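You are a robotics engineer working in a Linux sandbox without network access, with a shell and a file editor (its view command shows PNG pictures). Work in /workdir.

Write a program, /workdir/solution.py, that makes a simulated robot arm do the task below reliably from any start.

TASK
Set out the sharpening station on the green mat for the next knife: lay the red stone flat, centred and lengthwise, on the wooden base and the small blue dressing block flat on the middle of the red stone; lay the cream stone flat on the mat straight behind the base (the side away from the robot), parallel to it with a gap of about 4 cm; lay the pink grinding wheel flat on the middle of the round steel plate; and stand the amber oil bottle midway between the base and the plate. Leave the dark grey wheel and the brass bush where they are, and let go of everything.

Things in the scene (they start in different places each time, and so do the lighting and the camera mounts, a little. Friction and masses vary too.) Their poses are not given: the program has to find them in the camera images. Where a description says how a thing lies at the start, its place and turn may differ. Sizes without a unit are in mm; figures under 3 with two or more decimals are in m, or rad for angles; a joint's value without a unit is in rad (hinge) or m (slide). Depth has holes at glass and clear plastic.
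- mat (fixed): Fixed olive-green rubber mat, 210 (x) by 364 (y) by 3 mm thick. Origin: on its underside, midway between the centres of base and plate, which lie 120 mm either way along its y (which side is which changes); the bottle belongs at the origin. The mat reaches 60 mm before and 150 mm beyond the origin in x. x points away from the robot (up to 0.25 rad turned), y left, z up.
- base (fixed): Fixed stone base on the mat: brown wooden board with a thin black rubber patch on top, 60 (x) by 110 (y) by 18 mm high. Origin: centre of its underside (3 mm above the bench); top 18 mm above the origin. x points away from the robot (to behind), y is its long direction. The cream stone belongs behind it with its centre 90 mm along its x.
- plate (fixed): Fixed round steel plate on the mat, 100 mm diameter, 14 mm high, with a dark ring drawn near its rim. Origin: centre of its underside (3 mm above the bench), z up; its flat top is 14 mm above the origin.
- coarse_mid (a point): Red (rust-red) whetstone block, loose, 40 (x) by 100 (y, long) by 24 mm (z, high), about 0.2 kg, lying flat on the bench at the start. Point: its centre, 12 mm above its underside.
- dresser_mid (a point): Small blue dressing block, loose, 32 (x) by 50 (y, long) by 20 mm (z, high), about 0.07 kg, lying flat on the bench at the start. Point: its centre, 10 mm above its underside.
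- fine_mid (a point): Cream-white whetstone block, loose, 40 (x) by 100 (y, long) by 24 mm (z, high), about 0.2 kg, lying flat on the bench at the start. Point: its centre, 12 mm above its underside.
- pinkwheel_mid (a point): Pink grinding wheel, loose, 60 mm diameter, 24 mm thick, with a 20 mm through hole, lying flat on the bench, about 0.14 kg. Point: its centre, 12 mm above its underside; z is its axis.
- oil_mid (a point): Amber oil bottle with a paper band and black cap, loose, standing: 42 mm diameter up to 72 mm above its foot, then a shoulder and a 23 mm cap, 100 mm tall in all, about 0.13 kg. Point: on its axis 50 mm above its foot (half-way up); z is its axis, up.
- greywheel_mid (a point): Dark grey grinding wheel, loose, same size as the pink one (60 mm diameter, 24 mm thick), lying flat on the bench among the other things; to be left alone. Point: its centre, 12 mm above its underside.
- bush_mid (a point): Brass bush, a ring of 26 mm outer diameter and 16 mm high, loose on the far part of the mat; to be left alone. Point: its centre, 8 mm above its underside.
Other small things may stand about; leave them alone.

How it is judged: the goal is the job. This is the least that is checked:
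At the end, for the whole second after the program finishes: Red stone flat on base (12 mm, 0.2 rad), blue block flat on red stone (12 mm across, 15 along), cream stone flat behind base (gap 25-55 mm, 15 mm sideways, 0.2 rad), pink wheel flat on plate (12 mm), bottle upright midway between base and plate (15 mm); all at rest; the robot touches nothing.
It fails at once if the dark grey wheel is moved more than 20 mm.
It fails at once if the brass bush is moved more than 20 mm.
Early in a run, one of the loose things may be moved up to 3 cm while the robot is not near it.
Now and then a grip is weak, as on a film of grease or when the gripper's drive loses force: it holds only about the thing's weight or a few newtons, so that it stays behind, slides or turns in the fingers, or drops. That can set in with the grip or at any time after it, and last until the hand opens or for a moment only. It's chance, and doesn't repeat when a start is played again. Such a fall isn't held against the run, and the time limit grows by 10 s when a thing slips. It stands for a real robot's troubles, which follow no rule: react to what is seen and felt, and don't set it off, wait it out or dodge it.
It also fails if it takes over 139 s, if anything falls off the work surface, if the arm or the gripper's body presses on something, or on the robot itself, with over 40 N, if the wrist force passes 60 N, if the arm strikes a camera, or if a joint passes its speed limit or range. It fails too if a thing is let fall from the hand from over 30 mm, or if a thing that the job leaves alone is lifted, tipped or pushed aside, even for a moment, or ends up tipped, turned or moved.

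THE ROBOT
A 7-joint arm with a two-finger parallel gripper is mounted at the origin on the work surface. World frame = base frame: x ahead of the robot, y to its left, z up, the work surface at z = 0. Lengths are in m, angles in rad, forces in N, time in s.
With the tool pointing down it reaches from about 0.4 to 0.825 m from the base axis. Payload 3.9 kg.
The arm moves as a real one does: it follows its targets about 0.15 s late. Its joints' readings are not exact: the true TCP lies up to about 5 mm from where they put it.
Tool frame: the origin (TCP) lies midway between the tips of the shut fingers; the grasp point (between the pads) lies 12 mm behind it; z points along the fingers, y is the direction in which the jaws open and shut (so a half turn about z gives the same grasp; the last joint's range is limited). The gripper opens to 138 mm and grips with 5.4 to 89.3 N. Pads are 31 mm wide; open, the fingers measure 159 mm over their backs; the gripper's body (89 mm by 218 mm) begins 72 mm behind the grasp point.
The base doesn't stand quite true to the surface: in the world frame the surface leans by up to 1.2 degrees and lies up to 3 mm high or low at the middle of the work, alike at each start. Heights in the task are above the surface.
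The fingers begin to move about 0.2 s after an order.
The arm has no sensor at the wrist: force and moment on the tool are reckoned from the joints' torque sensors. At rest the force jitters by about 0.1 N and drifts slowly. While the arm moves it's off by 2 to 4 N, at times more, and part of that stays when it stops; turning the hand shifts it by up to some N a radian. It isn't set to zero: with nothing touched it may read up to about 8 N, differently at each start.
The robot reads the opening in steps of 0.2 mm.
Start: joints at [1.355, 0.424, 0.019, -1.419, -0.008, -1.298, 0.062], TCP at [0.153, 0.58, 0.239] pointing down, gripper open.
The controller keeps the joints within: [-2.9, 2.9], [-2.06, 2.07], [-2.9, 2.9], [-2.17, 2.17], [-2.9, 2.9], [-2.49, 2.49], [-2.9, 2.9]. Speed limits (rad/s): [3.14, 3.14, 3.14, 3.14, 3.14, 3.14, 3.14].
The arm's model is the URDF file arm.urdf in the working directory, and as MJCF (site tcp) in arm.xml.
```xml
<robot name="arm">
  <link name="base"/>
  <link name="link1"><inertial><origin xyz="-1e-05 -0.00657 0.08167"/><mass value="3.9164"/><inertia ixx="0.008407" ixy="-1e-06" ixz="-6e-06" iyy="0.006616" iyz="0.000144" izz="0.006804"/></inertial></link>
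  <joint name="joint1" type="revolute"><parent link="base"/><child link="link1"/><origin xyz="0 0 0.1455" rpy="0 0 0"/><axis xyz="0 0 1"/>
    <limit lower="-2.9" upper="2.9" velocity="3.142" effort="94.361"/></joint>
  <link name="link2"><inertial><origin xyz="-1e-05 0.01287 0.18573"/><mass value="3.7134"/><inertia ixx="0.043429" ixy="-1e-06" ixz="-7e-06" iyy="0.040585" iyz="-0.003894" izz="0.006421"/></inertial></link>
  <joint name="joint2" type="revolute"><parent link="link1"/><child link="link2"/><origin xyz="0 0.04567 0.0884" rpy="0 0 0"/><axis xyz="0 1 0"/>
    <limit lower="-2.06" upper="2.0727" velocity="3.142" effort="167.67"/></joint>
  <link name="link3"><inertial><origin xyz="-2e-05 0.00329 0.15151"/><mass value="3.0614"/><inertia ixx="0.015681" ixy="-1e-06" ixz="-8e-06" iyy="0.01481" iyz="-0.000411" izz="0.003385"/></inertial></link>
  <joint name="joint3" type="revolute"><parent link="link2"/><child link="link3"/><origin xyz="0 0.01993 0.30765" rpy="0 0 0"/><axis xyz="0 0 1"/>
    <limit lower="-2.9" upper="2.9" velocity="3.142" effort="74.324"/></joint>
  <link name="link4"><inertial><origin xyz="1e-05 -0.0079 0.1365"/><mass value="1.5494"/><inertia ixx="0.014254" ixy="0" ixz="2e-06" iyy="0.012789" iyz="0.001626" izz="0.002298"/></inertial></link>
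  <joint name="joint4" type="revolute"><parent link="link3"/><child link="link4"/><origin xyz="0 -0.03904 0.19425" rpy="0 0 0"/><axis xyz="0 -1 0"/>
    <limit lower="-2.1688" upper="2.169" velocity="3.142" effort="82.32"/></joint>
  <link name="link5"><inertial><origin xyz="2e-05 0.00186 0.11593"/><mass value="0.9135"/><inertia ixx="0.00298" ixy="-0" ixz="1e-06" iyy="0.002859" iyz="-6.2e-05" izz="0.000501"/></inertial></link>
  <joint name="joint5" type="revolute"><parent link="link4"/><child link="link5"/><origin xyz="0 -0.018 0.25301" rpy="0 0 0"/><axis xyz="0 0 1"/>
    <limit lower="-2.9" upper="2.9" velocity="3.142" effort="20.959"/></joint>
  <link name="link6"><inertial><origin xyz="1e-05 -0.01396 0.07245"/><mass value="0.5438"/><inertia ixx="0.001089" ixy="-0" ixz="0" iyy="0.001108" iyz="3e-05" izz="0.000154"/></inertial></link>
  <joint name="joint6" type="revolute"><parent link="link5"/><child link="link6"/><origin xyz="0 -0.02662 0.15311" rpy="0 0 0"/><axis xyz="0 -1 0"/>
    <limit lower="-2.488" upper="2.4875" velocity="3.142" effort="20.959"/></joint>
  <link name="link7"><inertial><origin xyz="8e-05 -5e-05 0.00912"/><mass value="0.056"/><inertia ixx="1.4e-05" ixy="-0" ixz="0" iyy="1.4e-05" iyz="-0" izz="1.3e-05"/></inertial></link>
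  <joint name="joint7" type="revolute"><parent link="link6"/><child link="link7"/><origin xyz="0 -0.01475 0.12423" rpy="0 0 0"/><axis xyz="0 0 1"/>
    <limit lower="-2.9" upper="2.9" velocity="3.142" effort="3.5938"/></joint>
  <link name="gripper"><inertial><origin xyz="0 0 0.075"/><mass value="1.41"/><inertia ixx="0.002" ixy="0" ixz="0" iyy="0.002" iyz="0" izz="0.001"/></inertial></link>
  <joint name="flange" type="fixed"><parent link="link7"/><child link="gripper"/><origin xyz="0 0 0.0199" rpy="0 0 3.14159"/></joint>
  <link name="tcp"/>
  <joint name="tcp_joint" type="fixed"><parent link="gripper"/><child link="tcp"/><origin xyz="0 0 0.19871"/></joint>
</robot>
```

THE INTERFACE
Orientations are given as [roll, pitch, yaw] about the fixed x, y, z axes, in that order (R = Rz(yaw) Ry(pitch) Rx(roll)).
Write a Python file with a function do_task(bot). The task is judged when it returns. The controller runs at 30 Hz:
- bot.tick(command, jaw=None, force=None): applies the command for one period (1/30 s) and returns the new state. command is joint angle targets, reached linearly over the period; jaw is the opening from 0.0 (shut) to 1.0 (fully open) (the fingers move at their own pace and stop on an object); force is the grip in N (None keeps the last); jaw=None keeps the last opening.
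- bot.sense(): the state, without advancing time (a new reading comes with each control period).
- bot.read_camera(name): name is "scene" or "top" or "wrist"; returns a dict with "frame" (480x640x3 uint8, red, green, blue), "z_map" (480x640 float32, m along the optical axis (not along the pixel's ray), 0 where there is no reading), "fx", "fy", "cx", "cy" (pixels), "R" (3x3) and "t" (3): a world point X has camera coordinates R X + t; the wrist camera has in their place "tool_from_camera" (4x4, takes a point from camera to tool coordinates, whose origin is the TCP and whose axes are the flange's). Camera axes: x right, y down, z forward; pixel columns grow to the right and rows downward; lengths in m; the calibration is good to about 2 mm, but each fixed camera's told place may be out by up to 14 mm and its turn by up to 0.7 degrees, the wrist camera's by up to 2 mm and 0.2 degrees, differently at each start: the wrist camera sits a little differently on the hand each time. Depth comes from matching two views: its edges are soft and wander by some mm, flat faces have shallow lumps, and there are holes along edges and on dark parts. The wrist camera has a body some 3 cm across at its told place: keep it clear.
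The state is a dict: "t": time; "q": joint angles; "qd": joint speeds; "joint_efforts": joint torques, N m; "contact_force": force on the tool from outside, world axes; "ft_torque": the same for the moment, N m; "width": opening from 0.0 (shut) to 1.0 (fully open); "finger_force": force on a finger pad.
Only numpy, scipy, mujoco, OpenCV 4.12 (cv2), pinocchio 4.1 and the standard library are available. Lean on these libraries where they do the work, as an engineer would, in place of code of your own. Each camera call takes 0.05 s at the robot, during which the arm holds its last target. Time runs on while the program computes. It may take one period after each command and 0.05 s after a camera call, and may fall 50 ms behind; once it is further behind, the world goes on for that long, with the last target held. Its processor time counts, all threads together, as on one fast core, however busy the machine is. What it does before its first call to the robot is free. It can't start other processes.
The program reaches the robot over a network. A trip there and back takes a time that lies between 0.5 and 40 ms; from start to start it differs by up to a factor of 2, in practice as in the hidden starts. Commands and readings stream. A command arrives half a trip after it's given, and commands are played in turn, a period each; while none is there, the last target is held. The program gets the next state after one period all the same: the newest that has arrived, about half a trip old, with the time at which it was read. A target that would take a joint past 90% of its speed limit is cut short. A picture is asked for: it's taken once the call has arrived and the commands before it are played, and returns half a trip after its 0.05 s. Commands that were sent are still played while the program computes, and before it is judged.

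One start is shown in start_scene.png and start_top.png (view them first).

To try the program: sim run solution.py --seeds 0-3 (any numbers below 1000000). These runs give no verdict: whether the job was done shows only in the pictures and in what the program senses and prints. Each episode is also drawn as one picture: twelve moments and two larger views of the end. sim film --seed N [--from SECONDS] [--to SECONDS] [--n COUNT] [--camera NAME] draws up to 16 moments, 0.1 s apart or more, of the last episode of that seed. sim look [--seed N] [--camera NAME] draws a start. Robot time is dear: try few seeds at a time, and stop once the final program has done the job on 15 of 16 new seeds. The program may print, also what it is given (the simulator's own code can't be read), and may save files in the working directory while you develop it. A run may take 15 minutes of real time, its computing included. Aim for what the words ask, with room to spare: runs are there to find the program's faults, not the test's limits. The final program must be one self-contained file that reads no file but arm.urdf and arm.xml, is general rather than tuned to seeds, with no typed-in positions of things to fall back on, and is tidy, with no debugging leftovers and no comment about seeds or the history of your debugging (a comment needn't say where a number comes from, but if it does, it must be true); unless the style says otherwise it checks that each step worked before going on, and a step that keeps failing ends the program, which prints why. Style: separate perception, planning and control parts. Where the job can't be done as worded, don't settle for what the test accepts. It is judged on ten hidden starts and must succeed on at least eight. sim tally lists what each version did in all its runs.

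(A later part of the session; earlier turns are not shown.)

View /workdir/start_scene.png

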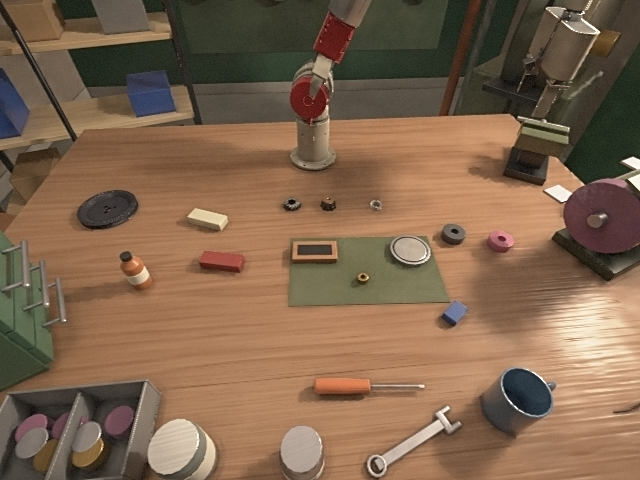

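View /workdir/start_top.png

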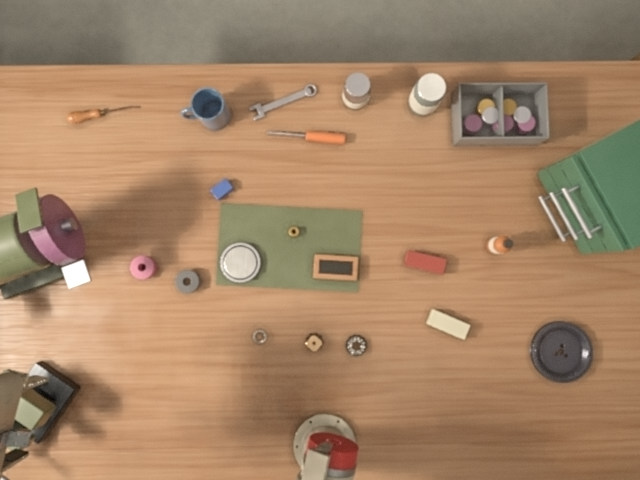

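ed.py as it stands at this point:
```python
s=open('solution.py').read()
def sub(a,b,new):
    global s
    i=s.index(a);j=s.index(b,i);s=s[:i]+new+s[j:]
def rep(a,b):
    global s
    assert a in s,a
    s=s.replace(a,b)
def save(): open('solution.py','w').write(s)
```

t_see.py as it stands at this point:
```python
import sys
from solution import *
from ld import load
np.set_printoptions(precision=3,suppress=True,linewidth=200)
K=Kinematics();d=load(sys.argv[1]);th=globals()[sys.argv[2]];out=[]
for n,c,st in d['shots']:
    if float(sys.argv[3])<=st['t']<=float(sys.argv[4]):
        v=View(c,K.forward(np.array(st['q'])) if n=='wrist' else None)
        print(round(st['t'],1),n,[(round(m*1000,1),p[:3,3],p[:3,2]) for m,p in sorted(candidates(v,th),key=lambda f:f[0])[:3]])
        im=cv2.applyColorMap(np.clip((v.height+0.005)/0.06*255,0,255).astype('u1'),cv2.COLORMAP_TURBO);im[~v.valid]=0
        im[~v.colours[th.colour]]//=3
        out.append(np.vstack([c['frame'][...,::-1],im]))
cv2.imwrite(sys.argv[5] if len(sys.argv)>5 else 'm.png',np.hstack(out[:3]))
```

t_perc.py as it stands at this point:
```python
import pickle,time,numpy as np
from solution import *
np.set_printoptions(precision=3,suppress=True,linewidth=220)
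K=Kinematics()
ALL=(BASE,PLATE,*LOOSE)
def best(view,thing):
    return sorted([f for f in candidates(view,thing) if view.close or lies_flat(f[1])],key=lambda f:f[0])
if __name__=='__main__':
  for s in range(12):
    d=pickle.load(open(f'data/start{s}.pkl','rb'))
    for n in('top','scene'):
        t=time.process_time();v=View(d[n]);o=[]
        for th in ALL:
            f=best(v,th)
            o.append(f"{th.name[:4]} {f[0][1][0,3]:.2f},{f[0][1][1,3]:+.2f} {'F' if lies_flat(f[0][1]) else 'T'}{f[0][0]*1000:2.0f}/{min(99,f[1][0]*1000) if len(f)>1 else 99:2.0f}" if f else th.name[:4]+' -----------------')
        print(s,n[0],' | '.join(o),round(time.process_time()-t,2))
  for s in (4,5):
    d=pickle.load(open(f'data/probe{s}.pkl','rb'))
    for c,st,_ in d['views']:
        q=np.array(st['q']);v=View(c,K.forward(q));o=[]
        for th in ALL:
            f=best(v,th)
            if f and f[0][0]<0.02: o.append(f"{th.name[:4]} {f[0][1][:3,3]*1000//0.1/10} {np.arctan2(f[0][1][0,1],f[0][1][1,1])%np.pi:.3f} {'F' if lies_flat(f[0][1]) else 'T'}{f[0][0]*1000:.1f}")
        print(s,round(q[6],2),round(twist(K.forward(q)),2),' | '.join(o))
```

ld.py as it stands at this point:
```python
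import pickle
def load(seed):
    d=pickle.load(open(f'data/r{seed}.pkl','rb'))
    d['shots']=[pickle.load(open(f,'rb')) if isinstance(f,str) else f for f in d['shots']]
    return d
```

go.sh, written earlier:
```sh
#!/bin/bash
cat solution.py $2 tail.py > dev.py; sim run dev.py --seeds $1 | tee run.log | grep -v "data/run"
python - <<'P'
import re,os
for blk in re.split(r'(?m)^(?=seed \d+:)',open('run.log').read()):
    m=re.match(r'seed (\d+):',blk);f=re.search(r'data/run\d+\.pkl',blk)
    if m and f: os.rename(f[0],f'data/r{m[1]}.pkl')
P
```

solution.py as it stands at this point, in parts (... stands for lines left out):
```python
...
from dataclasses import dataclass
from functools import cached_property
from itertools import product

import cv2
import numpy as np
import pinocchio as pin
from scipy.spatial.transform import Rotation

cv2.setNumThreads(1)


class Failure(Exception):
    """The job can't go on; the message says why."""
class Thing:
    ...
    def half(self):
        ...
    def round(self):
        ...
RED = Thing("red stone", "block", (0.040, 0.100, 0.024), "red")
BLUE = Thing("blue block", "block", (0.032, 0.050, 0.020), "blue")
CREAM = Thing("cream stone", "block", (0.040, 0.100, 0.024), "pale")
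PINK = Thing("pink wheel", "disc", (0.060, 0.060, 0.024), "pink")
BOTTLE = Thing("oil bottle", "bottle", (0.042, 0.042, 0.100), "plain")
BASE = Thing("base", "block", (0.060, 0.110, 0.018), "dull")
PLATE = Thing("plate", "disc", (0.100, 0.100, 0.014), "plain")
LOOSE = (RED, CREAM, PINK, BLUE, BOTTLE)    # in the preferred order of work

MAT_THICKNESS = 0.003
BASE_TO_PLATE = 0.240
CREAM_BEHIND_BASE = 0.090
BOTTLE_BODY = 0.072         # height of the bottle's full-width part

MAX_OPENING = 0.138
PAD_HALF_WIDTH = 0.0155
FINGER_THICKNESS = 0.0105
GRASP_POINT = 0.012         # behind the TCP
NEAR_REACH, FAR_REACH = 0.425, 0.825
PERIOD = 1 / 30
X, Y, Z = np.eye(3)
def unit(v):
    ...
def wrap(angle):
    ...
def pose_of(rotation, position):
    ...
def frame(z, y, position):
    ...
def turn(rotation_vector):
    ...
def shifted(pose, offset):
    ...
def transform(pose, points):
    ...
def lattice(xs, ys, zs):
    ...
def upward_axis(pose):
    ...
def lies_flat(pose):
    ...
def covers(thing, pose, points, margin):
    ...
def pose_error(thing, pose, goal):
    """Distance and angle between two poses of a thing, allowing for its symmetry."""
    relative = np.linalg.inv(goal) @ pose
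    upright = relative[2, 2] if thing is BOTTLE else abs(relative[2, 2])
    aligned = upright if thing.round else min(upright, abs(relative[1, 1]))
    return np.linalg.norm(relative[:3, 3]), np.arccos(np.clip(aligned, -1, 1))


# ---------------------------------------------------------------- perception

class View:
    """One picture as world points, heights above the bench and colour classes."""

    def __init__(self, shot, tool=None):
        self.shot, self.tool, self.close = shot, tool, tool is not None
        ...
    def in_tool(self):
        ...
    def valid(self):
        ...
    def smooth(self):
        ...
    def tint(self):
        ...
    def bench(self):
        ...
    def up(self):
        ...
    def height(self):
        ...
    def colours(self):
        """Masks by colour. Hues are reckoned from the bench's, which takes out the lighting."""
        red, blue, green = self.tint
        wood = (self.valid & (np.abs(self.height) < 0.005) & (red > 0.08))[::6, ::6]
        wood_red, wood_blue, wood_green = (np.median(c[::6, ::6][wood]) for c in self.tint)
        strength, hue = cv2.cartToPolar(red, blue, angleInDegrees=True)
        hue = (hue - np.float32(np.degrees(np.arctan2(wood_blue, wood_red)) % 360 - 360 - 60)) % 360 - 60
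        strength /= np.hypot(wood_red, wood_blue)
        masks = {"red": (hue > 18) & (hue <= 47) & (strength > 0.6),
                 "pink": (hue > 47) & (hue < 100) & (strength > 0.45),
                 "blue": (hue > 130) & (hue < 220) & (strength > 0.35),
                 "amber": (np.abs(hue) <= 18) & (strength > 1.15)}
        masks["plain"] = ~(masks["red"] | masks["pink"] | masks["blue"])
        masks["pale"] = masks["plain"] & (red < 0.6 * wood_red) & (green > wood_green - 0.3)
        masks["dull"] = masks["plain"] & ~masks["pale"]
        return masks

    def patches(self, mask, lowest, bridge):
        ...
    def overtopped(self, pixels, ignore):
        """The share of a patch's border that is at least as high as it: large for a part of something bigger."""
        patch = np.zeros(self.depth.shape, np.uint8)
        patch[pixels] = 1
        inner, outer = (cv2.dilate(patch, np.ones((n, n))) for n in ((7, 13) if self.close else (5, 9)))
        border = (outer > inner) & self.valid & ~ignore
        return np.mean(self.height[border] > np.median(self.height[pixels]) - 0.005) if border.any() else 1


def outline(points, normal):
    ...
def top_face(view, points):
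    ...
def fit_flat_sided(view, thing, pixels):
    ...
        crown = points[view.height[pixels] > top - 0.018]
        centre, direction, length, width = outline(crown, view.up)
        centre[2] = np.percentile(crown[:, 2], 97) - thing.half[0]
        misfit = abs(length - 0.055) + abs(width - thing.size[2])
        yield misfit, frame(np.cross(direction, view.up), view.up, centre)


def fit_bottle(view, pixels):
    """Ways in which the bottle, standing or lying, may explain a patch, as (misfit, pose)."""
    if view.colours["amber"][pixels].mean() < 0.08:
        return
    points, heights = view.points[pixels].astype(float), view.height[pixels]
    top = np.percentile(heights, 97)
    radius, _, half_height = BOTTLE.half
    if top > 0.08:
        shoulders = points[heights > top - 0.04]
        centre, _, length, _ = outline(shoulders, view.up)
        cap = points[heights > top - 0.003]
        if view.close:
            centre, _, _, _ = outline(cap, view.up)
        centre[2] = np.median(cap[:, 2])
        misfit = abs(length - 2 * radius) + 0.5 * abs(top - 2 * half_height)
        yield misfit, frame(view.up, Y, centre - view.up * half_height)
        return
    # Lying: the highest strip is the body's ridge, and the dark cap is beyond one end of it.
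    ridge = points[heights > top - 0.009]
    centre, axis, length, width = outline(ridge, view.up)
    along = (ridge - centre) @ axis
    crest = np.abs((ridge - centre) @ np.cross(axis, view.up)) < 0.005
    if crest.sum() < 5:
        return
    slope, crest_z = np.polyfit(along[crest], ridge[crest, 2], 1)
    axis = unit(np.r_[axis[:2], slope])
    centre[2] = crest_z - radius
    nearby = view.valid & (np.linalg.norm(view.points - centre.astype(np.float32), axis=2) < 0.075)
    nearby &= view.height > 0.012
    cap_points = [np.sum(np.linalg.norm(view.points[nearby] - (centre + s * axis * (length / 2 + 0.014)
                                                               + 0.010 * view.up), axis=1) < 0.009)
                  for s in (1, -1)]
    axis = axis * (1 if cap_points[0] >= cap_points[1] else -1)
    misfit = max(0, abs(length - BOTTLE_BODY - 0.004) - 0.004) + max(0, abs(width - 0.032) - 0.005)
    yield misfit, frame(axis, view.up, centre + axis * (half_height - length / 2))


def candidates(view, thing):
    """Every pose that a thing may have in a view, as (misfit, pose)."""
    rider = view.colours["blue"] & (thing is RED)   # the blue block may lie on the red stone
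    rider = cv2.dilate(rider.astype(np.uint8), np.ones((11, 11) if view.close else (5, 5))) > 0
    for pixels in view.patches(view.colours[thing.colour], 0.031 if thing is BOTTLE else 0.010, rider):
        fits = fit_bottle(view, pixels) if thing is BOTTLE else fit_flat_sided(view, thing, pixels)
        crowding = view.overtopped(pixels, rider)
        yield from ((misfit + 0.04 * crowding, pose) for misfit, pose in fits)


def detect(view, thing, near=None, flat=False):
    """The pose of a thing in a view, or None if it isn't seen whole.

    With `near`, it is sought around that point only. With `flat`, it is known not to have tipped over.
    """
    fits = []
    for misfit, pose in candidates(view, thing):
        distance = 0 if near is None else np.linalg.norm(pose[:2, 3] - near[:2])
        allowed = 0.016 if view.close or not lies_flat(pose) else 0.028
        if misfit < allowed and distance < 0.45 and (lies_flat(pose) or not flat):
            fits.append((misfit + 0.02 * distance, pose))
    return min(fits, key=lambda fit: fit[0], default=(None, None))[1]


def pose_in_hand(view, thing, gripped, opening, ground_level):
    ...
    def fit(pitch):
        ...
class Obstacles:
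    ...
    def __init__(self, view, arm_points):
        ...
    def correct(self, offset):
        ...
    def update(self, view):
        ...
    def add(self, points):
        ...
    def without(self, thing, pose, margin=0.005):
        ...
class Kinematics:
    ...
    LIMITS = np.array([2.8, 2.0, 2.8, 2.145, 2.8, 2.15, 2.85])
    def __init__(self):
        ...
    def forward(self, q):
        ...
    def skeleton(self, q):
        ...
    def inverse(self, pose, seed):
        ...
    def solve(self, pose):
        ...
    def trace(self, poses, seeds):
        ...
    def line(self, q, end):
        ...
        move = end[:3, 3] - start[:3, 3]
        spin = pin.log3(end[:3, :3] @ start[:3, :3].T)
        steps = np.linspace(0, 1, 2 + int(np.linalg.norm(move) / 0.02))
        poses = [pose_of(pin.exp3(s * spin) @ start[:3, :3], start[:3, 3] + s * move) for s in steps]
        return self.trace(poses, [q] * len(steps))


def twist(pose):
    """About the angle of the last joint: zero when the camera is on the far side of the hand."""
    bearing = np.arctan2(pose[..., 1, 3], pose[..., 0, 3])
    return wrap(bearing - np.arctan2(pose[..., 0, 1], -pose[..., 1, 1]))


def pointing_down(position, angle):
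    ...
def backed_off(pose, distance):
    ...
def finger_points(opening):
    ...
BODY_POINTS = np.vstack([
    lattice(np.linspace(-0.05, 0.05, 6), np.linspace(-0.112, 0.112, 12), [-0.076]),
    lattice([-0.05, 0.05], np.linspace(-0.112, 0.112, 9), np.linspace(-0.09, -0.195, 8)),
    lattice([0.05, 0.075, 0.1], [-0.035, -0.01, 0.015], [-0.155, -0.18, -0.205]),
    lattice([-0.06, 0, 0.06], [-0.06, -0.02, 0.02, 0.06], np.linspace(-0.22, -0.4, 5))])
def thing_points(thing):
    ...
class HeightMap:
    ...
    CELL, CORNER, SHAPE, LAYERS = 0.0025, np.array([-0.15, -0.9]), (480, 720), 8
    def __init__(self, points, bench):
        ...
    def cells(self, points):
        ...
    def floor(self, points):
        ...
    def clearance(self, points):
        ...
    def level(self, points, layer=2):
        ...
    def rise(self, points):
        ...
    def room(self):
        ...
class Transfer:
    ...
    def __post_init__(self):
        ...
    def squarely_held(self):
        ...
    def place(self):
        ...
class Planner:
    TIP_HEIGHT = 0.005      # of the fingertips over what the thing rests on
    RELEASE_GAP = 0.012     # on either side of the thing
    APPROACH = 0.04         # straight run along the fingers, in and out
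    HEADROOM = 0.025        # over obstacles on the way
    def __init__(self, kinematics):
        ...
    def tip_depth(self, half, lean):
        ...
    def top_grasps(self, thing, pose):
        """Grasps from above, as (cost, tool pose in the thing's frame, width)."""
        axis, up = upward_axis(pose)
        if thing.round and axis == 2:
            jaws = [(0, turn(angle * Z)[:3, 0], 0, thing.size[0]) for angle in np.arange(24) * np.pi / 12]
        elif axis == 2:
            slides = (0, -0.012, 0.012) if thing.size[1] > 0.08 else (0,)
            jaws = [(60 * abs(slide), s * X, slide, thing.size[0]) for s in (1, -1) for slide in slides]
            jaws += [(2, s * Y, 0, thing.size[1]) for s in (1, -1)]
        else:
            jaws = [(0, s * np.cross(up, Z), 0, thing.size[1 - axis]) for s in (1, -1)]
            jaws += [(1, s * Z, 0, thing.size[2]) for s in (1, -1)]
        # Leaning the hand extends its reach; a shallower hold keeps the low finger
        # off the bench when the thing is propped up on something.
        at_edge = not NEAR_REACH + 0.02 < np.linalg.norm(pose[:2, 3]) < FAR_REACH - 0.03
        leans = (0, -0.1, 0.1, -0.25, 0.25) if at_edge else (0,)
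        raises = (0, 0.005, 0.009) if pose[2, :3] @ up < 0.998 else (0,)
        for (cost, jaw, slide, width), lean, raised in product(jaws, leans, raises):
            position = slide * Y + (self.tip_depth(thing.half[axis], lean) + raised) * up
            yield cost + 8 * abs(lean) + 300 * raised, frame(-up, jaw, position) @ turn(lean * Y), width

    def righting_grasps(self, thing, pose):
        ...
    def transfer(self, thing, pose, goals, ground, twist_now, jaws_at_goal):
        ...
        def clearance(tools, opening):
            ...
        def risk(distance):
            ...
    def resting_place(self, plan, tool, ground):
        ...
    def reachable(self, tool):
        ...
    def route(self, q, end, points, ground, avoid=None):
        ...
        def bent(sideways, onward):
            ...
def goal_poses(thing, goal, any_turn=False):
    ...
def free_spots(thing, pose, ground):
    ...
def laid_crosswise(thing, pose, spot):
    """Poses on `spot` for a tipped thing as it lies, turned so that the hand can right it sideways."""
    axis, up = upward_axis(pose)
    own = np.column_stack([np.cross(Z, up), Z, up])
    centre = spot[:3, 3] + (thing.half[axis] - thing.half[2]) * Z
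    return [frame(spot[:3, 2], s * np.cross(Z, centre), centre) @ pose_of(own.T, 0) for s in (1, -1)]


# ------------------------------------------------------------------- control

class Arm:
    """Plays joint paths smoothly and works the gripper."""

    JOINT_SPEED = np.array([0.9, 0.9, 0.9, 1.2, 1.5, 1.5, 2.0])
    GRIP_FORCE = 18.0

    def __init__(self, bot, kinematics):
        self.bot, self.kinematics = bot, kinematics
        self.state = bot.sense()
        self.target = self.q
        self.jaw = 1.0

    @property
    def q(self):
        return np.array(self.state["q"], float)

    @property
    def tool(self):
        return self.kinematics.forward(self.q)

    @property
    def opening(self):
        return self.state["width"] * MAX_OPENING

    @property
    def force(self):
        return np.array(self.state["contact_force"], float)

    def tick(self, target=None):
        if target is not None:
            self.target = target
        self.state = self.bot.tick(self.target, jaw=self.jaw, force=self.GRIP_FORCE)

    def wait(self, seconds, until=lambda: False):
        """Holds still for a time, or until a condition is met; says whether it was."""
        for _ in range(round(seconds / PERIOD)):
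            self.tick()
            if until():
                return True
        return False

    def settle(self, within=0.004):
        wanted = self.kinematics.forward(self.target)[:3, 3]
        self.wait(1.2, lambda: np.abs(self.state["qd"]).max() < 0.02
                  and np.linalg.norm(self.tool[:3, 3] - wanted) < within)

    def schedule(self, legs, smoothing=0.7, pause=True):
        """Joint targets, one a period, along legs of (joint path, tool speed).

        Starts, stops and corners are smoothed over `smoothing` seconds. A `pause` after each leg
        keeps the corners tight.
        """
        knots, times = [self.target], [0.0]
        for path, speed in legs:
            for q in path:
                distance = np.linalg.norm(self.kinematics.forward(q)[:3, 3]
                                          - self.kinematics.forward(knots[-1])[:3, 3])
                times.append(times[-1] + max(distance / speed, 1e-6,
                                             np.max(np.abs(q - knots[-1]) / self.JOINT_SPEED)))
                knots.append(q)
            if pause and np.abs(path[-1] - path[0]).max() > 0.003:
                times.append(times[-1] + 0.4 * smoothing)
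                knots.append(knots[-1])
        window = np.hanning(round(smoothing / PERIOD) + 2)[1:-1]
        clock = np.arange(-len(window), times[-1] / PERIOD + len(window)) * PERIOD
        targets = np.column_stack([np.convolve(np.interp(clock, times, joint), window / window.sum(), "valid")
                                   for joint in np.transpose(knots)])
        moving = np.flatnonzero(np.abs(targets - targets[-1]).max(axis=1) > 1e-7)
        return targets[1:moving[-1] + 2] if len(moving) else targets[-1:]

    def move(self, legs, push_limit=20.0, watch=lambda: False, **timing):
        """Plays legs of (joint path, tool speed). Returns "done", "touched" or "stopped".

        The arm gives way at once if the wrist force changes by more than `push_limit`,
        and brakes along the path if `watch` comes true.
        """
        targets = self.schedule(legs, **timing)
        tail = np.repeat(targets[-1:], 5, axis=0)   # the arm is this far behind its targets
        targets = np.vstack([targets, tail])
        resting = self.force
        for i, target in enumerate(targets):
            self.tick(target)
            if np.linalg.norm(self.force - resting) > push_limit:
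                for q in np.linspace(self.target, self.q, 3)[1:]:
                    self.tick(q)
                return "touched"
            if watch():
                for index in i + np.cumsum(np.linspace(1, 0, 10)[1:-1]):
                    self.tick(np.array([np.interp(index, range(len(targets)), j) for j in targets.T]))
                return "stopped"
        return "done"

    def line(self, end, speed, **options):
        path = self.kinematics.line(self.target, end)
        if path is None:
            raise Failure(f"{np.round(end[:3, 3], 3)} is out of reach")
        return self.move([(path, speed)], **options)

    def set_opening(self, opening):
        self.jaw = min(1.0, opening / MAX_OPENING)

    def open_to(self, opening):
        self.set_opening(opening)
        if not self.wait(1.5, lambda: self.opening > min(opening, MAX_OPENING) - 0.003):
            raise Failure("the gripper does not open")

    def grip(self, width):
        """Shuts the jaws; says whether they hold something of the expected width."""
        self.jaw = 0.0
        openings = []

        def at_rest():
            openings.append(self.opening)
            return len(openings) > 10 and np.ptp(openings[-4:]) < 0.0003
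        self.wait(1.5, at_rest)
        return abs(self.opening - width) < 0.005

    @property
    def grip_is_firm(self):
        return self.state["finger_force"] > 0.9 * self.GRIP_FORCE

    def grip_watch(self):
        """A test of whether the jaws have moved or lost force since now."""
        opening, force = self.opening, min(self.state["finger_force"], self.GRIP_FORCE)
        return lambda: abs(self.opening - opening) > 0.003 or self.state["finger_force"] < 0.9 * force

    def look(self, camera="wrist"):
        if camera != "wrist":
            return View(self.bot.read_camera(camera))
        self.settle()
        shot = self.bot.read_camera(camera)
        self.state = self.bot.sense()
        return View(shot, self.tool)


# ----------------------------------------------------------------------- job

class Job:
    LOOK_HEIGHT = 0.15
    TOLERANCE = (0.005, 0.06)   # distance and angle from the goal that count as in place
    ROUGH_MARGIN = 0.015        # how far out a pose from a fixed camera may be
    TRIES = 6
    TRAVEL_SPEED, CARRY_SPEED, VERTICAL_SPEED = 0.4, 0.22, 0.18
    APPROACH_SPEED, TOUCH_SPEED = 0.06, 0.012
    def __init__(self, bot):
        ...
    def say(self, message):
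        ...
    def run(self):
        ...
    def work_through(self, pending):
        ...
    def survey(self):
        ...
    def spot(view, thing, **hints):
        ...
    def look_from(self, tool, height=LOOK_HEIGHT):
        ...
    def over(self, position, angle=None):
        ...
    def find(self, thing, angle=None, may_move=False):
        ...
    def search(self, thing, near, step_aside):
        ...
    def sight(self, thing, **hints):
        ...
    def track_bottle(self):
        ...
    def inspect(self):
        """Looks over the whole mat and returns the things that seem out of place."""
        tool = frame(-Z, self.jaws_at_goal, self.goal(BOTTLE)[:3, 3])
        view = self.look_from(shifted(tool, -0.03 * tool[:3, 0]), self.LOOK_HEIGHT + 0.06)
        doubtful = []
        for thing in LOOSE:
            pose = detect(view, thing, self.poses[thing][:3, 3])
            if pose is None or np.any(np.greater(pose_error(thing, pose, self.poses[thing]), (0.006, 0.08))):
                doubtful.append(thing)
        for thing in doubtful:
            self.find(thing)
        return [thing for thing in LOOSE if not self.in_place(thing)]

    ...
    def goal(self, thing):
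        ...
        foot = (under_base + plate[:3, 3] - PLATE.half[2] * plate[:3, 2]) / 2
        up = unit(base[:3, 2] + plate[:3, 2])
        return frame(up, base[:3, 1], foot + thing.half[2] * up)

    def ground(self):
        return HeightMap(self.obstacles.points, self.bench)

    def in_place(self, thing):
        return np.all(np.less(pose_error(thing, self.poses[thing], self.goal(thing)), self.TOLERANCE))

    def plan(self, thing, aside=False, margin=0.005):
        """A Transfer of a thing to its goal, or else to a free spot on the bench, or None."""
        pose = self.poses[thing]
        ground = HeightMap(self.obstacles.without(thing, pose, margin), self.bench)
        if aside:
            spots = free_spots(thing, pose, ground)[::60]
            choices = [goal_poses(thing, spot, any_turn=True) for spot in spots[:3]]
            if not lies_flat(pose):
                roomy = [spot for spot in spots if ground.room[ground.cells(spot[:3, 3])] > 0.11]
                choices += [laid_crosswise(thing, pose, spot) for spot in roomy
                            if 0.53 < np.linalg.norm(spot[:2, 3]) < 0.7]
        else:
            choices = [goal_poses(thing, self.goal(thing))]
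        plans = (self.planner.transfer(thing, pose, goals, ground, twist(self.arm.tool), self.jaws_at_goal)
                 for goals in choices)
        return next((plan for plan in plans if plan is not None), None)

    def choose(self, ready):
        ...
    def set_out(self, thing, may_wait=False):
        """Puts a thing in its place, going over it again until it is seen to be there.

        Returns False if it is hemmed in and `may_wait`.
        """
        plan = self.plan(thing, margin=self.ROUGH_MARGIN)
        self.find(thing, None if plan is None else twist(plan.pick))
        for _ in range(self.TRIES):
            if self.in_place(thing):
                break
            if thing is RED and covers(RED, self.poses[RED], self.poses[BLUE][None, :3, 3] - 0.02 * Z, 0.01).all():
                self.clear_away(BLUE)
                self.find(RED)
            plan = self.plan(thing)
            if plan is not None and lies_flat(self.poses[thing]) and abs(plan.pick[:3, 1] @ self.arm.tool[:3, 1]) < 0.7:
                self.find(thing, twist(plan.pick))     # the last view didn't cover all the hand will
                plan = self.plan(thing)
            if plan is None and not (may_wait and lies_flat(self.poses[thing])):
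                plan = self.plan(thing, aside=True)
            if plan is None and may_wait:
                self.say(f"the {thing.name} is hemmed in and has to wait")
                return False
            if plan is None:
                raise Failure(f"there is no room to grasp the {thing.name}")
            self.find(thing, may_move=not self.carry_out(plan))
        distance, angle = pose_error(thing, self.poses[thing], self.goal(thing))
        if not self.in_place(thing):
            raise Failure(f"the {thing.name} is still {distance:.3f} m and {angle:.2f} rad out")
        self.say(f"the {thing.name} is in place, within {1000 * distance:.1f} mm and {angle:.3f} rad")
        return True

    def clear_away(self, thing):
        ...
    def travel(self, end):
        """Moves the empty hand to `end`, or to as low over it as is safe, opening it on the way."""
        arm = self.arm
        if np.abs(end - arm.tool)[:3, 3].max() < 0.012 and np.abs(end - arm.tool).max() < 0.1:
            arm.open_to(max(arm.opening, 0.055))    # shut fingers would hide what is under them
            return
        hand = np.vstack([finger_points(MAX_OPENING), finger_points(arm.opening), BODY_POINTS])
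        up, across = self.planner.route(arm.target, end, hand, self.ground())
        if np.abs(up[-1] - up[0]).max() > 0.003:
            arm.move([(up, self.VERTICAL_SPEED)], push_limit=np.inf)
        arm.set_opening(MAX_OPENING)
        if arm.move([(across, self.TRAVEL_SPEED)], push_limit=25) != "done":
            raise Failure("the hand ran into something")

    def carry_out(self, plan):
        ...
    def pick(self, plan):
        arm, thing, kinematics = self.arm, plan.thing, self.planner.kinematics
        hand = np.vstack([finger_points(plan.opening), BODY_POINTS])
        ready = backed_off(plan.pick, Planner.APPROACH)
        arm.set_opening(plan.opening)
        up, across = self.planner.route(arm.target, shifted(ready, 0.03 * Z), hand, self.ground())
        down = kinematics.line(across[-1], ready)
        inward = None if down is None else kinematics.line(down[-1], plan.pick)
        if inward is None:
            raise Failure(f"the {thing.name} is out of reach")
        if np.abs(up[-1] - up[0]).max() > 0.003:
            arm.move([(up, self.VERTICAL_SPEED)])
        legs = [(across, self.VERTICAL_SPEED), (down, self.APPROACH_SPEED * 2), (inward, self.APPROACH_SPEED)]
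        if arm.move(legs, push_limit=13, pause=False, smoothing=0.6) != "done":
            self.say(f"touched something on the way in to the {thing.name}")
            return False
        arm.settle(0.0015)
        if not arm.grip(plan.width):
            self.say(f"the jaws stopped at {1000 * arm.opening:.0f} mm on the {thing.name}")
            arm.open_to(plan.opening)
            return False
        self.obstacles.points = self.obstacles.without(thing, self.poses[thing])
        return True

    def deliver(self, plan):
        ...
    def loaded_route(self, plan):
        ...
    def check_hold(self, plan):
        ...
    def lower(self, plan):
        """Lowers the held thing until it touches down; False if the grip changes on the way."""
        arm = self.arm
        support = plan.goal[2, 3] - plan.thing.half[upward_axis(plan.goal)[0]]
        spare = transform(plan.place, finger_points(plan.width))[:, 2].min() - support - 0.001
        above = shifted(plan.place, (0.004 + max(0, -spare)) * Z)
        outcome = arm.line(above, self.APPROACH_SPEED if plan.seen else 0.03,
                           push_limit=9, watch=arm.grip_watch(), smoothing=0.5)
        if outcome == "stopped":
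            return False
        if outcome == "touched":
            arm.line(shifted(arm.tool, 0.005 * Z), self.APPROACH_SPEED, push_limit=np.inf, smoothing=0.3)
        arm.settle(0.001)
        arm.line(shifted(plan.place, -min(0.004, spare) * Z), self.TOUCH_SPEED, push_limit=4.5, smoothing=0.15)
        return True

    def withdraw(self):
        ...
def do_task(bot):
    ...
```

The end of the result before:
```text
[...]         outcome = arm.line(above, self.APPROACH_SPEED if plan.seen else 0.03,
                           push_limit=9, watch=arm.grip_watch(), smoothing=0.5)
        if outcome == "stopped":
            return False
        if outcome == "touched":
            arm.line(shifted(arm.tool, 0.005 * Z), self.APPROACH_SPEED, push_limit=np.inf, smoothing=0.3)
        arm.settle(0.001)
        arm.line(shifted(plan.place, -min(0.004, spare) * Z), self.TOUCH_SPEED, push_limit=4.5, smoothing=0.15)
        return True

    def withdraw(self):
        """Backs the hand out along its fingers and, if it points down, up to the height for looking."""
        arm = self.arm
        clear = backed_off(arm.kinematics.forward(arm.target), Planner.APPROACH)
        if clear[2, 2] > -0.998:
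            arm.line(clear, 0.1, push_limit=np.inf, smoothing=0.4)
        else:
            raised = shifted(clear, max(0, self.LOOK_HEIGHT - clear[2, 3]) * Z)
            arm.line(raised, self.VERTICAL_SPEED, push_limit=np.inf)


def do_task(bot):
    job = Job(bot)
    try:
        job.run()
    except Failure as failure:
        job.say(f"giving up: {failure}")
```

```bash
cd /workdir; python - <<'E'
from ed import *
rep("from scipy.spatial","from scipy.optimize import least_squares\nfrom scipy.spatial")
rep("BOTTLE_BODY = 0.072         # height of the bottle's full-width part\n","BOTTLE_PROFILE = (0.072, 0.083), (0.021, 0.0115)    # heights and radii at the two ends of its shoulder\n")
sub("def fit_bottle","def detect(",'''def fit_bottle(view, pixels):
    """Ways in which the bottle, standing or lying, may explain a patch, as (misfit, pose)."""
    if view.colours["amber"][pixels].mean() < 0.08:
        return
    points, heights = view.points[pixels].astype(float), view.height[pixels]
    top = np.percentile(heights, 97)
    radius, _, half_height = BOTTLE.half
    if top > 0.085:
        centre, _, breadth, _ = outline(points[heights > top - 0.04], view.up)
        cap = points[heights > top - 0.003]
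        if view.close:
            centre = outline(cap, view.up)[0]
        centre[2] = np.median(cap[:, 2])
        misfit = abs(breadth - 2 * radius) + 0.5 * abs(top - 2 * half_height)
        yield misfit, frame(view.up, Y, centre - view.up * half_height)
        return

    def lying(parameters):
        heading, slope = parameters[3:]
        return frame(np.array([np.cos(heading), np.sin(heading), slope]), Z, parameters[:3])

    def distances(parameters):
        x, y, z = transform(np.linalg.inv(lying(parameters)), sample).T
        return np.maximum(np.hypot(x, y) - np.interp(z + half_height, *BOTTLE_PROFILE), np.abs(z) - half_height)

    sample = points[::1 + len(points) // 400]
    centre, direction, length, _ = outline(points, view.up)
    for axis in (direction, -direction):
        guess = [*(centre - 0.8 * radius * view.up), np.arctan2(axis[1], axis[0]), 0]
        fit = least_squares(distances, guess, loss="soft_l1", f_scale=0.001, x_scale=[1, 1, 1, 20, 20], max_nfev=20)
        yield 4 * np.abs(fit.fun).mean() + max(0, 0.07 - length, length - 0.105), lying(fit.x)


def candidates(view, thing):
    """Every pose that a thing may have in a view, as (misfit, pose)."""
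    rider = view.colours["blue"] & (thing is RED)   # the blue block may lie on the red stone
    rider = cv2.dilate(rider.astype(np.uint8), np.ones((11, 11) if view.close else (5, 5))) > 0
    # Things with no colour of their own are told from what they touch by their height.
    for lowest in {BOTTLE: (0.031,), CREAM: (0.010, 0.0205, 0.031)}.get(thing, (0.010,)):
        for pixels in view.patches(view.colours[thing.colour], lowest, rider):
            fits = fit_bottle(view, pixels) if thing is BOTTLE else fit_flat_sided(view, thing, pixels)
            crowding = view.overtopped(pixels, rider)
            yield from ((misfit + 0.04 * crowding, pose) for misfit, pose in fits)


''')
rep('''        hue = (hue - np.float32(np.degrees(np.arctan2(wood_blue, wood_red)) % 360 - 360 - 60)) % 360 - 60
''','''        hue = (hue - np.degrees(np.arctan2(wood_blue, wood_red)) + 60) % 360 - 60
''')
rep('''        """The share of a patch's border that is at least as high as it: large for a part of something bigger."""''','''        """The share of a patch's border that is as high as it; large if it's part of something bigger."""''')
rep('''        view = self.look_from(shifted(tool, -0.03 * tool[:3, 0]), self.LOOK_HEIGHT + 0.06)''','''        view = self.look_from(shifted(tool, -0.01 * tool[:3, 0]), self.LOOK_HEIGHT + 0.1)''')
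rep('''            if pose is None or np.any(np.greater(pose_error(thing, pose, self.poses[thing]), (0.006, 0.08))):''','''            if pose is None or not agree(thing, pose, self.poses[thing], self.TOLERANCE):''')
rep("        return [thing for thing in LOOSE if not self.in_place(thing)]","        return [thing for thing in LOOSE if not self.in_place(thing, self.RECHECK_TOLERANCE)]")
rep('''    def in_place(self, thing):
        return np.all(np.less(pose_error(thing, self.poses[thing], self.goal(thing)), self.TOLERANCE))''','''    def in_place(self, thing, tolerance=TOLERANCE):
        return agree(thing, self.poses[thing], self.goal(thing), tolerance)''')
rep('''# ---------------------------------------------------------------- perception''','''def agree(thing, pose, goal, tolerance):
    return all(np.less(pose_error(thing, pose, goal), tolerance))


# ---------------------------------------------------------------- perception''')
rep('''    TOLERANCE = (0.005, 0.06)   # distance and angle from the goal that count as in place
    ROUGH_MARGIN = 0.015        # how far out a pose from a fixed camera may be
''','''    TOLERANCE = (0.005, 0.06)           # distance and angle from the goal that count as in place
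    RECHECK_TOLERANCE = (0.007, 0.09)   # the same at the end, allowing for a second measurement's error
    ROUGH_MARGIN = 0.015                # how far out a pose from a fixed camera may be
''')
rep('''        """Lowers the held thing until it touches down; False if the grip changes on the way."""''','''        """Lowers the held thing until it touches down; False if the grip changes or it is held up early."""''')
rep('''push_limit=4.5, smoothing=0.15)
        return True
''','''push_limit=4.5, smoothing=0.15)
        return not plan.seen or arm.tool[2, 3] - plan.place[2, 3] < 0.02
''')
rep('''            if plan is not None and lies_flat(self.poses[thing]) and abs(plan.pick[:3, 1] @ self.arm.tool[:3, 1]) < 0.7:
                self.find(thing, twist(plan.pick))     # the last view didn't cover all the hand will
                plan = self.plan(thing)
            if plan is None and not (may_wait and lies_flat(self.poses[thing])):
''','''            flat = lies_flat(self.poses[thing])
            if plan is not None and flat and abs(plan.pick[:3, 1] @ self.arm.tool[:3, 1]) < 0.7:
                self.find(thing, twist(plan.pick))  # turned so far, the hand reaches beyond the last view
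                plan = self.plan(thing)
            if plan is None and not (may_wait and flat):
''')
rep('''        if np.abs(up[-1] - up[0]).max() > 0.003:
            arm.move([(up, self.VERTICAL_SPEED)], push''','''        if goes_anywhere(up):
            arm.move([(up, self.VERTICAL_SPEED)], push''')
rep("        if np.abs(up[-1] - up[0]).max() > 0.003:","        if goes_anywhere(up):")
rep("if pause and np.abs(path[-1] - path[0]).max() > 0.003:","if pause and goes_anywhere(path):")
rep('''def twist(pose):''','''def goes_anywhere(path):
    return np.abs(path[-1] - path[0]).max() > 0.003


def twist(pose):''')
rep('''        """A Transfer of a thing to its goal, or else to a free spot on the bench, or None."""''','''        """A Transfer of a thing to its goal or, with `aside`, to a free spot; None if there is none.

        A tipped thing that can't be righted as it lies is first laid down another way round.
        """''')
save()
E
python t_see.py 7 BOTTLE 91 110; python t_perc.py | head -24 | cut -c1-200 | awk 'NR%2==1'
cat > sc3.py <<'E'

def scenario(job):
    job.survey()
    goal=job.goal; b=job.poses[BASE]; bx=b[:3,0]*np.sign(b[0,0]); to_plate=unit((job.poses[PLATE]-b)[:3,3])
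    wrong={RED:lambda:shifted(goal(RED),-0.033*bx), PINK:lambda:shifted(goal(PINK),-0.053*bx), BLUE:lambda:shifted(goal(BLUE),-0.023*bx),
           CREAM:lambda:pose_of(b[:3,:3],goal(PINK)[:3,3]+0.035*to_plate), BOTTLE:lambda:shifted(goal(BOTTLE),0.062*to_plate+0.014*Z)}
    for th in (RED,BLUE,PINK) if job.poses[RED][1,3]>0 else (CREAM,BOTTLE,RED,BLUE):
        job.find(th); g=wrong[th](); job.goal=lambda t:g if t is th else goal(t)
        plan=job.plan(th); job.goal=goal
        job.carry_out(plan); job.find(th,may_move=True); job.say(f'botched {th.name}: {np.round(job.poses[th][:3,2:],3).T.tolist()}')
        job.set_out(th)
E
./go.sh 0,10 sc3.py
```

```text
92.7 wrist [(np.float64(1.1), array([0.518, 0.087, 0.022]), array([0.533, 0.846, 0.   ])), (np.float64(4.9), array([0.506, 0.069, 0.023]), array([-0.534, -0.845,  0.014]))]
93.9 wrist [(np.float64(1.4), array([0.518, 0.089, 0.023]), array([0.533, 0.846, 0.001])), (np.float64(5.4), array([0.508, 0.072, 0.024]), array([-0.524, -0.851,  0.016]))]
96.7 top [(np.float64(2.8), array([0.524, 0.089, 0.02 ]), array([0.472, 0.88 , 0.044])), (np.float64(4.2), array([0.514, 0.071, 0.02 ]), array([-0.456, -0.89 , -0.021]))]
0 t base 0.52,-0.10 F 5/51 | plat 0.58,+0.13 F 2/53 | red  0.66,+0.29 F 4/99 | crea 0.33,+0.37 F 6/ 7 | pink 0.33,-0.37 F 8/96 | blue 0.42,+0.30 F 4/99 | oil  0.61,-0.26 F 0/99 0.09
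1 t base 0.62,-0.17 F 5/43 | plat 0.57,+0.06 F 6/50 | red  0.45,-0.21 F 1/99 | crea 0.53,+0.44 F 2/ 9 | pink 0.29,+0.36 F 9/95 | blue 0.53,-0.41 F 3/99 | oil  0.65,+0.28 F 4/99 0.07
2 t base 0.44,-0.13 F 2/44 | plat 0.49,+0.10 F 5/50 | red  0.55,+0.26 F 4/99 | crea 0.35,+0.36 F 4/ 6 | pink 0.41,-0.45 F 7/99 | blue 0.61,-0.30 F 4/99 | oil  0.48,+0.47 F 1/99 0.06
3 t base 0.50,-0.10 F 4/49 | plat 0.49,+0.14 F 6/54 | red  0.54,-0.42 F 3/99 | crea 0.55,+0.32 F 3/ 9 | pink 0.43,+0.41 F14/99 | blue 0.51,-0.29 F 5/99 | oil  0.34,+0.31 F 6/38 0.07
4 t base 0.43,-0.06 F 7/44 | plat 0.48,+0.17 F 6/52 | red  0.52,-0.33 F 4/99 | crea 0.40,+0.37 F 4/ 9 | pink 0.57,+0.39 F11/99 | blue 0.45,-0.46 F 5/99 | oil  0.46,+0.42 F 2/66 0.08
5 t base 0.49,+0.18 F 6/45 | plat 0.46,-0.06 F 6/52 | red  0.54,-0.29 F 5/99 | crea 0.39,-0.20 F 6/11 | pink 0.46,-0.33 F13/99 | blue 0.55,+0.35 F 7/99 | oil  0.42,+0.31 F 2/36 0.07
6 t base 0.44,+0.05 F 5/41 | plat 0.43,-0.19 F 7/52 | red  0.51,+0.27 F 1/89 | crea 0.53,-0.35 F 4/12 | pink 0.32,+0.39 F13/99 | blue 0.35,-0.31 F10/99 | oil  0.41,+0.32 F 2/99 0.07
7 t base 0.44,-0.05 F 3/48 | plat 0.47,+0.19 F 8/52 | red  0.40,+0.42 F 0/95 | crea 0.40,-0.41 F 3/ 8 | pink 0.51,-0.22 F10/99 | blue 0.36,+0.25 F 6/99 | oil  0.35,-0.25 F 4/99 0.07
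8 t base 0.52,+0.08 F 4/47 | plat 0.56,-0.16 F10/46 | red  0.34,+0.29 F 2/99 | crea 0.47,-0.27 F 8/17 | pink 0.47,+0.36 F10/95 | blue 0.63,-0.36 F 2/99 | oil  0.40,-0.31 F 6/99 0.06
9 t base 0.47,+0.13 F 7/43 | plat 0.51,-0.11 F 3/51 | red  0.55,-0.27 F 2/99 | crea 0.39,-0.35 F 7/15 | pink 0.61,+0.38 F 9/99 | blue 0.42,+0.34 F 5/99 | oil  0.47,-0.29 F 3/99 0.06
10 t base 0.53,-0.08 F 6/51 | plat 0.57,+0.16 F 7/48 | red  0.48,-0.29 F 5/99 | crea 0.61,+0.35 F 5/13 | pink 0.46,+0.28 F15/99 | blue 0.36,+0.39 F 9/99 | oil  0.36,-0.37 F 0/99 0.08
11 t base 0.52,+0.09 F 8/48 | plat 0.47,-0.14 F 6/51 | red  0.43,+0.30 F 4/99 | crea 0.56,-0.42 F 4/ 7 | pink 0.52,+0.32 F10/99 | blue 0.63,+0.31 F 6/99 | oil  0.30,-0.34 F 3/99 0.07
seed 0: ran (95.56 s, 1.26 s of it while the program computed)
  peaks (forces smoothed over 0.04 s; joint_speed as a share of its limit): {'wrist_N': 12.48, 'joint_speed': 0.66}
  printed:
      19.4 s  botched red stone: [[-0.978, 0.21, -0.01], [0.452, -0.098, 0.023]]
      47.1 s  the red stone is in place, within 1.0 mm and 0.011 rad
      62.0 s  botched blue block: [[-0.009, 0.006, 1.0], [0.407, -0.097, 0.01]]
      73.7 s  the blue block is in place, within 0.9 mm and 0.012 rad
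      90.1 s  botched pink wheel: [[-0.433, 0.066, 0.899], [0.502, 0.134, 0.023]]
      91.3 s  giving up: there is no room to grasp the pink wheel
    top-camera check: red  None blue [1.0, -2.0] crea [-274.0, 492.0] pink [-61.0, 12.0] oil  [64.0, -268.0]
seed 10: ran (108.1 s, 1.07 s of it while the program computed)
  peaks (forces smoothed over 0.04 s; joint_speed as a share of its limit): {'wrist_N': 11.47, 'joint_speed': 0.63}
  printed:
      17.1 s  botched cream stone: [[-0.011, 0.007, 1.0], [0.576, 0.189, 0.027]]
      28.1 s  the cream stone is in place, within 1.3 mm and 0.008 rad
      43.9 s  botched oil bottle: [[-0.152, -0.988, -0.001], [0.543, 0.023, 0.022]]
      58.0 s  the oil bottle is in place, within 3.4 mm and 0.001 rad
      63.3 s  poor hold on the red stone: slid 1 mm, turned 0.00 rad, 14 N on the pads
      67.5 s  botched red stone: [[-0.013, 0.004, 1.0], [0.482, -0.288, 0.013]]
      77.7 s  the red stone is in place, within 1.4 mm and 0.003 rad
      93.0 s  botched blue block: [[-0.012, 0.004, 1.0], [0.446, -0.063, 0.008]]
     103.5 s  the blue block is in place, within 1.7 mm and 0.004 rad
    top-camera check: red  None blue [2.0, 1.0] crea [-2.0, -0.0] pink [-114.0, 129.0] oil  [-1.0, 5.0]
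seed 0 drawn, picture: /workdir/pics/film_36_0.png
seed 10 drawn, picture: /workdir/pics/film_36_10.png
2 run
```

```bash
cd /workdir; python - <<'E'
from ed import *
sub("        # Leaning the hand extends","        for (cost, jaw, slide",'''        # Leaning the hand extends its reach. For a thing that is propped up on something,
        # a shallower hold keeps the low finger off the bench.
        leans, raises = (0,), (0,)
        if pose[2, :3] @ up < 0.998:
            leans, raises = (0, -0.25, 0.25, -0.45, 0.45), (0, 0.006)
        elif not NEAR_REACH + 0.02 < np.linalg.norm(pose[:2, 3]) < FAR_REACH - 0.03:
            leans = (0, -0.1, 0.1, -0.25, 0.25)
''')
save()
E
cat > t_re.py <<'E'
import time,sys
from solution import *
from ld import load
d=load(0);K=Kinematics()
class B:
    def sense(s): return st
n,c,st=[s for s in d['shots'] if s[0]=='wrist'][-1]
j=Job(B());v=View(c,K.forward(np.array(st['q'])));j.obstacles=Obstacles.__new__(Obstacles);j.obstacles.points=np.zeros((0,3));j.obstacles.rough=0;j.obstacles.update(v);j.bench=v.bench
j.poses={t:d['poses'][t.name] for t in (BASE,PLATE,*LOOSE)};j.jaws_at_goal=X
print('square grasp reachable:',j.planner.reachable(j.poses[PINK]@frame(-Z,Y,0)))
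t=time.process_time();p=j.plan(PINK);print(time.process_time()-t,p and (p.pick.round(2),p.clearance,p.squarely_held))
E
python t_re.py
cat > sc4.py <<'E'

def scenario(job):
    job.survey()
    goal=job.goal; b=job.poses[BASE]; bx=b[:3,0]*np.sign(b[0,0]); to_plate=unit((job.poses[PLATE]-b)[:3,3])
    wrong={RED:lambda:shifted(goal(RED),0.062*to_plate), PINK:lambda:shifted(goal(PINK),-0.053*bx), BLUE:lambda:goal(BLUE)}
    for th in (PINK,RED):
        job.find(th); g=wrong[th](); job.goal=lambda t:g if t is th else goal(t)
        plan=job.plan(th); job.goal=goal
        job.carry_out(plan); job.find(th,may_move=True); job.say(f'botched {th.name}: {np.round(job.poses[th][:3,2:],3).T.tolist()}')
        if th is PINK: job.set_out(th)
    job.set_out(RED); job.set_out(BLUE)
    job.poses[BASE]=shifted(b,0.009*b[:3,1]); job.say('pretending the red stone is 9 mm out'); job.work_through([RED])
E
./go.sh 0 sc4.py
```

```text
square grasp reachable: False
0.1859075349999999 (array([[ 0.84,  0.49,  0.23,  0.5 ],
       [ 0.54, -0.82, -0.21,  0.13],
       [ 0.09,  0.3 , -0.95,  0.02],
       [ 0.  ,  0.  ,  0.  ,  1.  ]]), 0.014, True)
seed 0: ran (106.9 s, 0.95 s of it while the program computed)
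  peaks (forces smoothed over 0.04 s; joint_speed as a share of its limit): {'wrist_N': 11.34, 'joint_speed': 0.63}
  printed:
      20.5 s  botched pink wheel: [[-0.43, 0.062, 0.901], [0.501, 0.135, 0.022]]
      32.6 s  the pink wheel is in place, within 1.3 mm and 0.001 rad
      37.6 s  poor hold on the red stone: slid 1 mm, turned 0.00 rad, 10 N on the pads
      42.6 s  botched red stone: [[-0.009, 0.011, 1.0], [0.645, 0.284, 0.012]]
      54.5 s  the red stone is in place, within 1.0 mm and 0.009 rad
      69.6 s  the blue block is in place, within 1.1 mm and 0.003 rad
      69.6 s  pretending the red stone is 9 mm out
      90.8 s  the red stone is in place, within 1.0 mm and 0.009 rad
     102.5 s  the blue block is in place, within 1.2 mm and 0.022 rad
    top-camera check: red  None blue [3.0, 8.0] crea [-274.0, 493.0] pink [-1.0, 1.0] oil  [63.0, -268.0]
seed 0 drawn, picture: /workdir/pics/film_37_0.png
1 run
```

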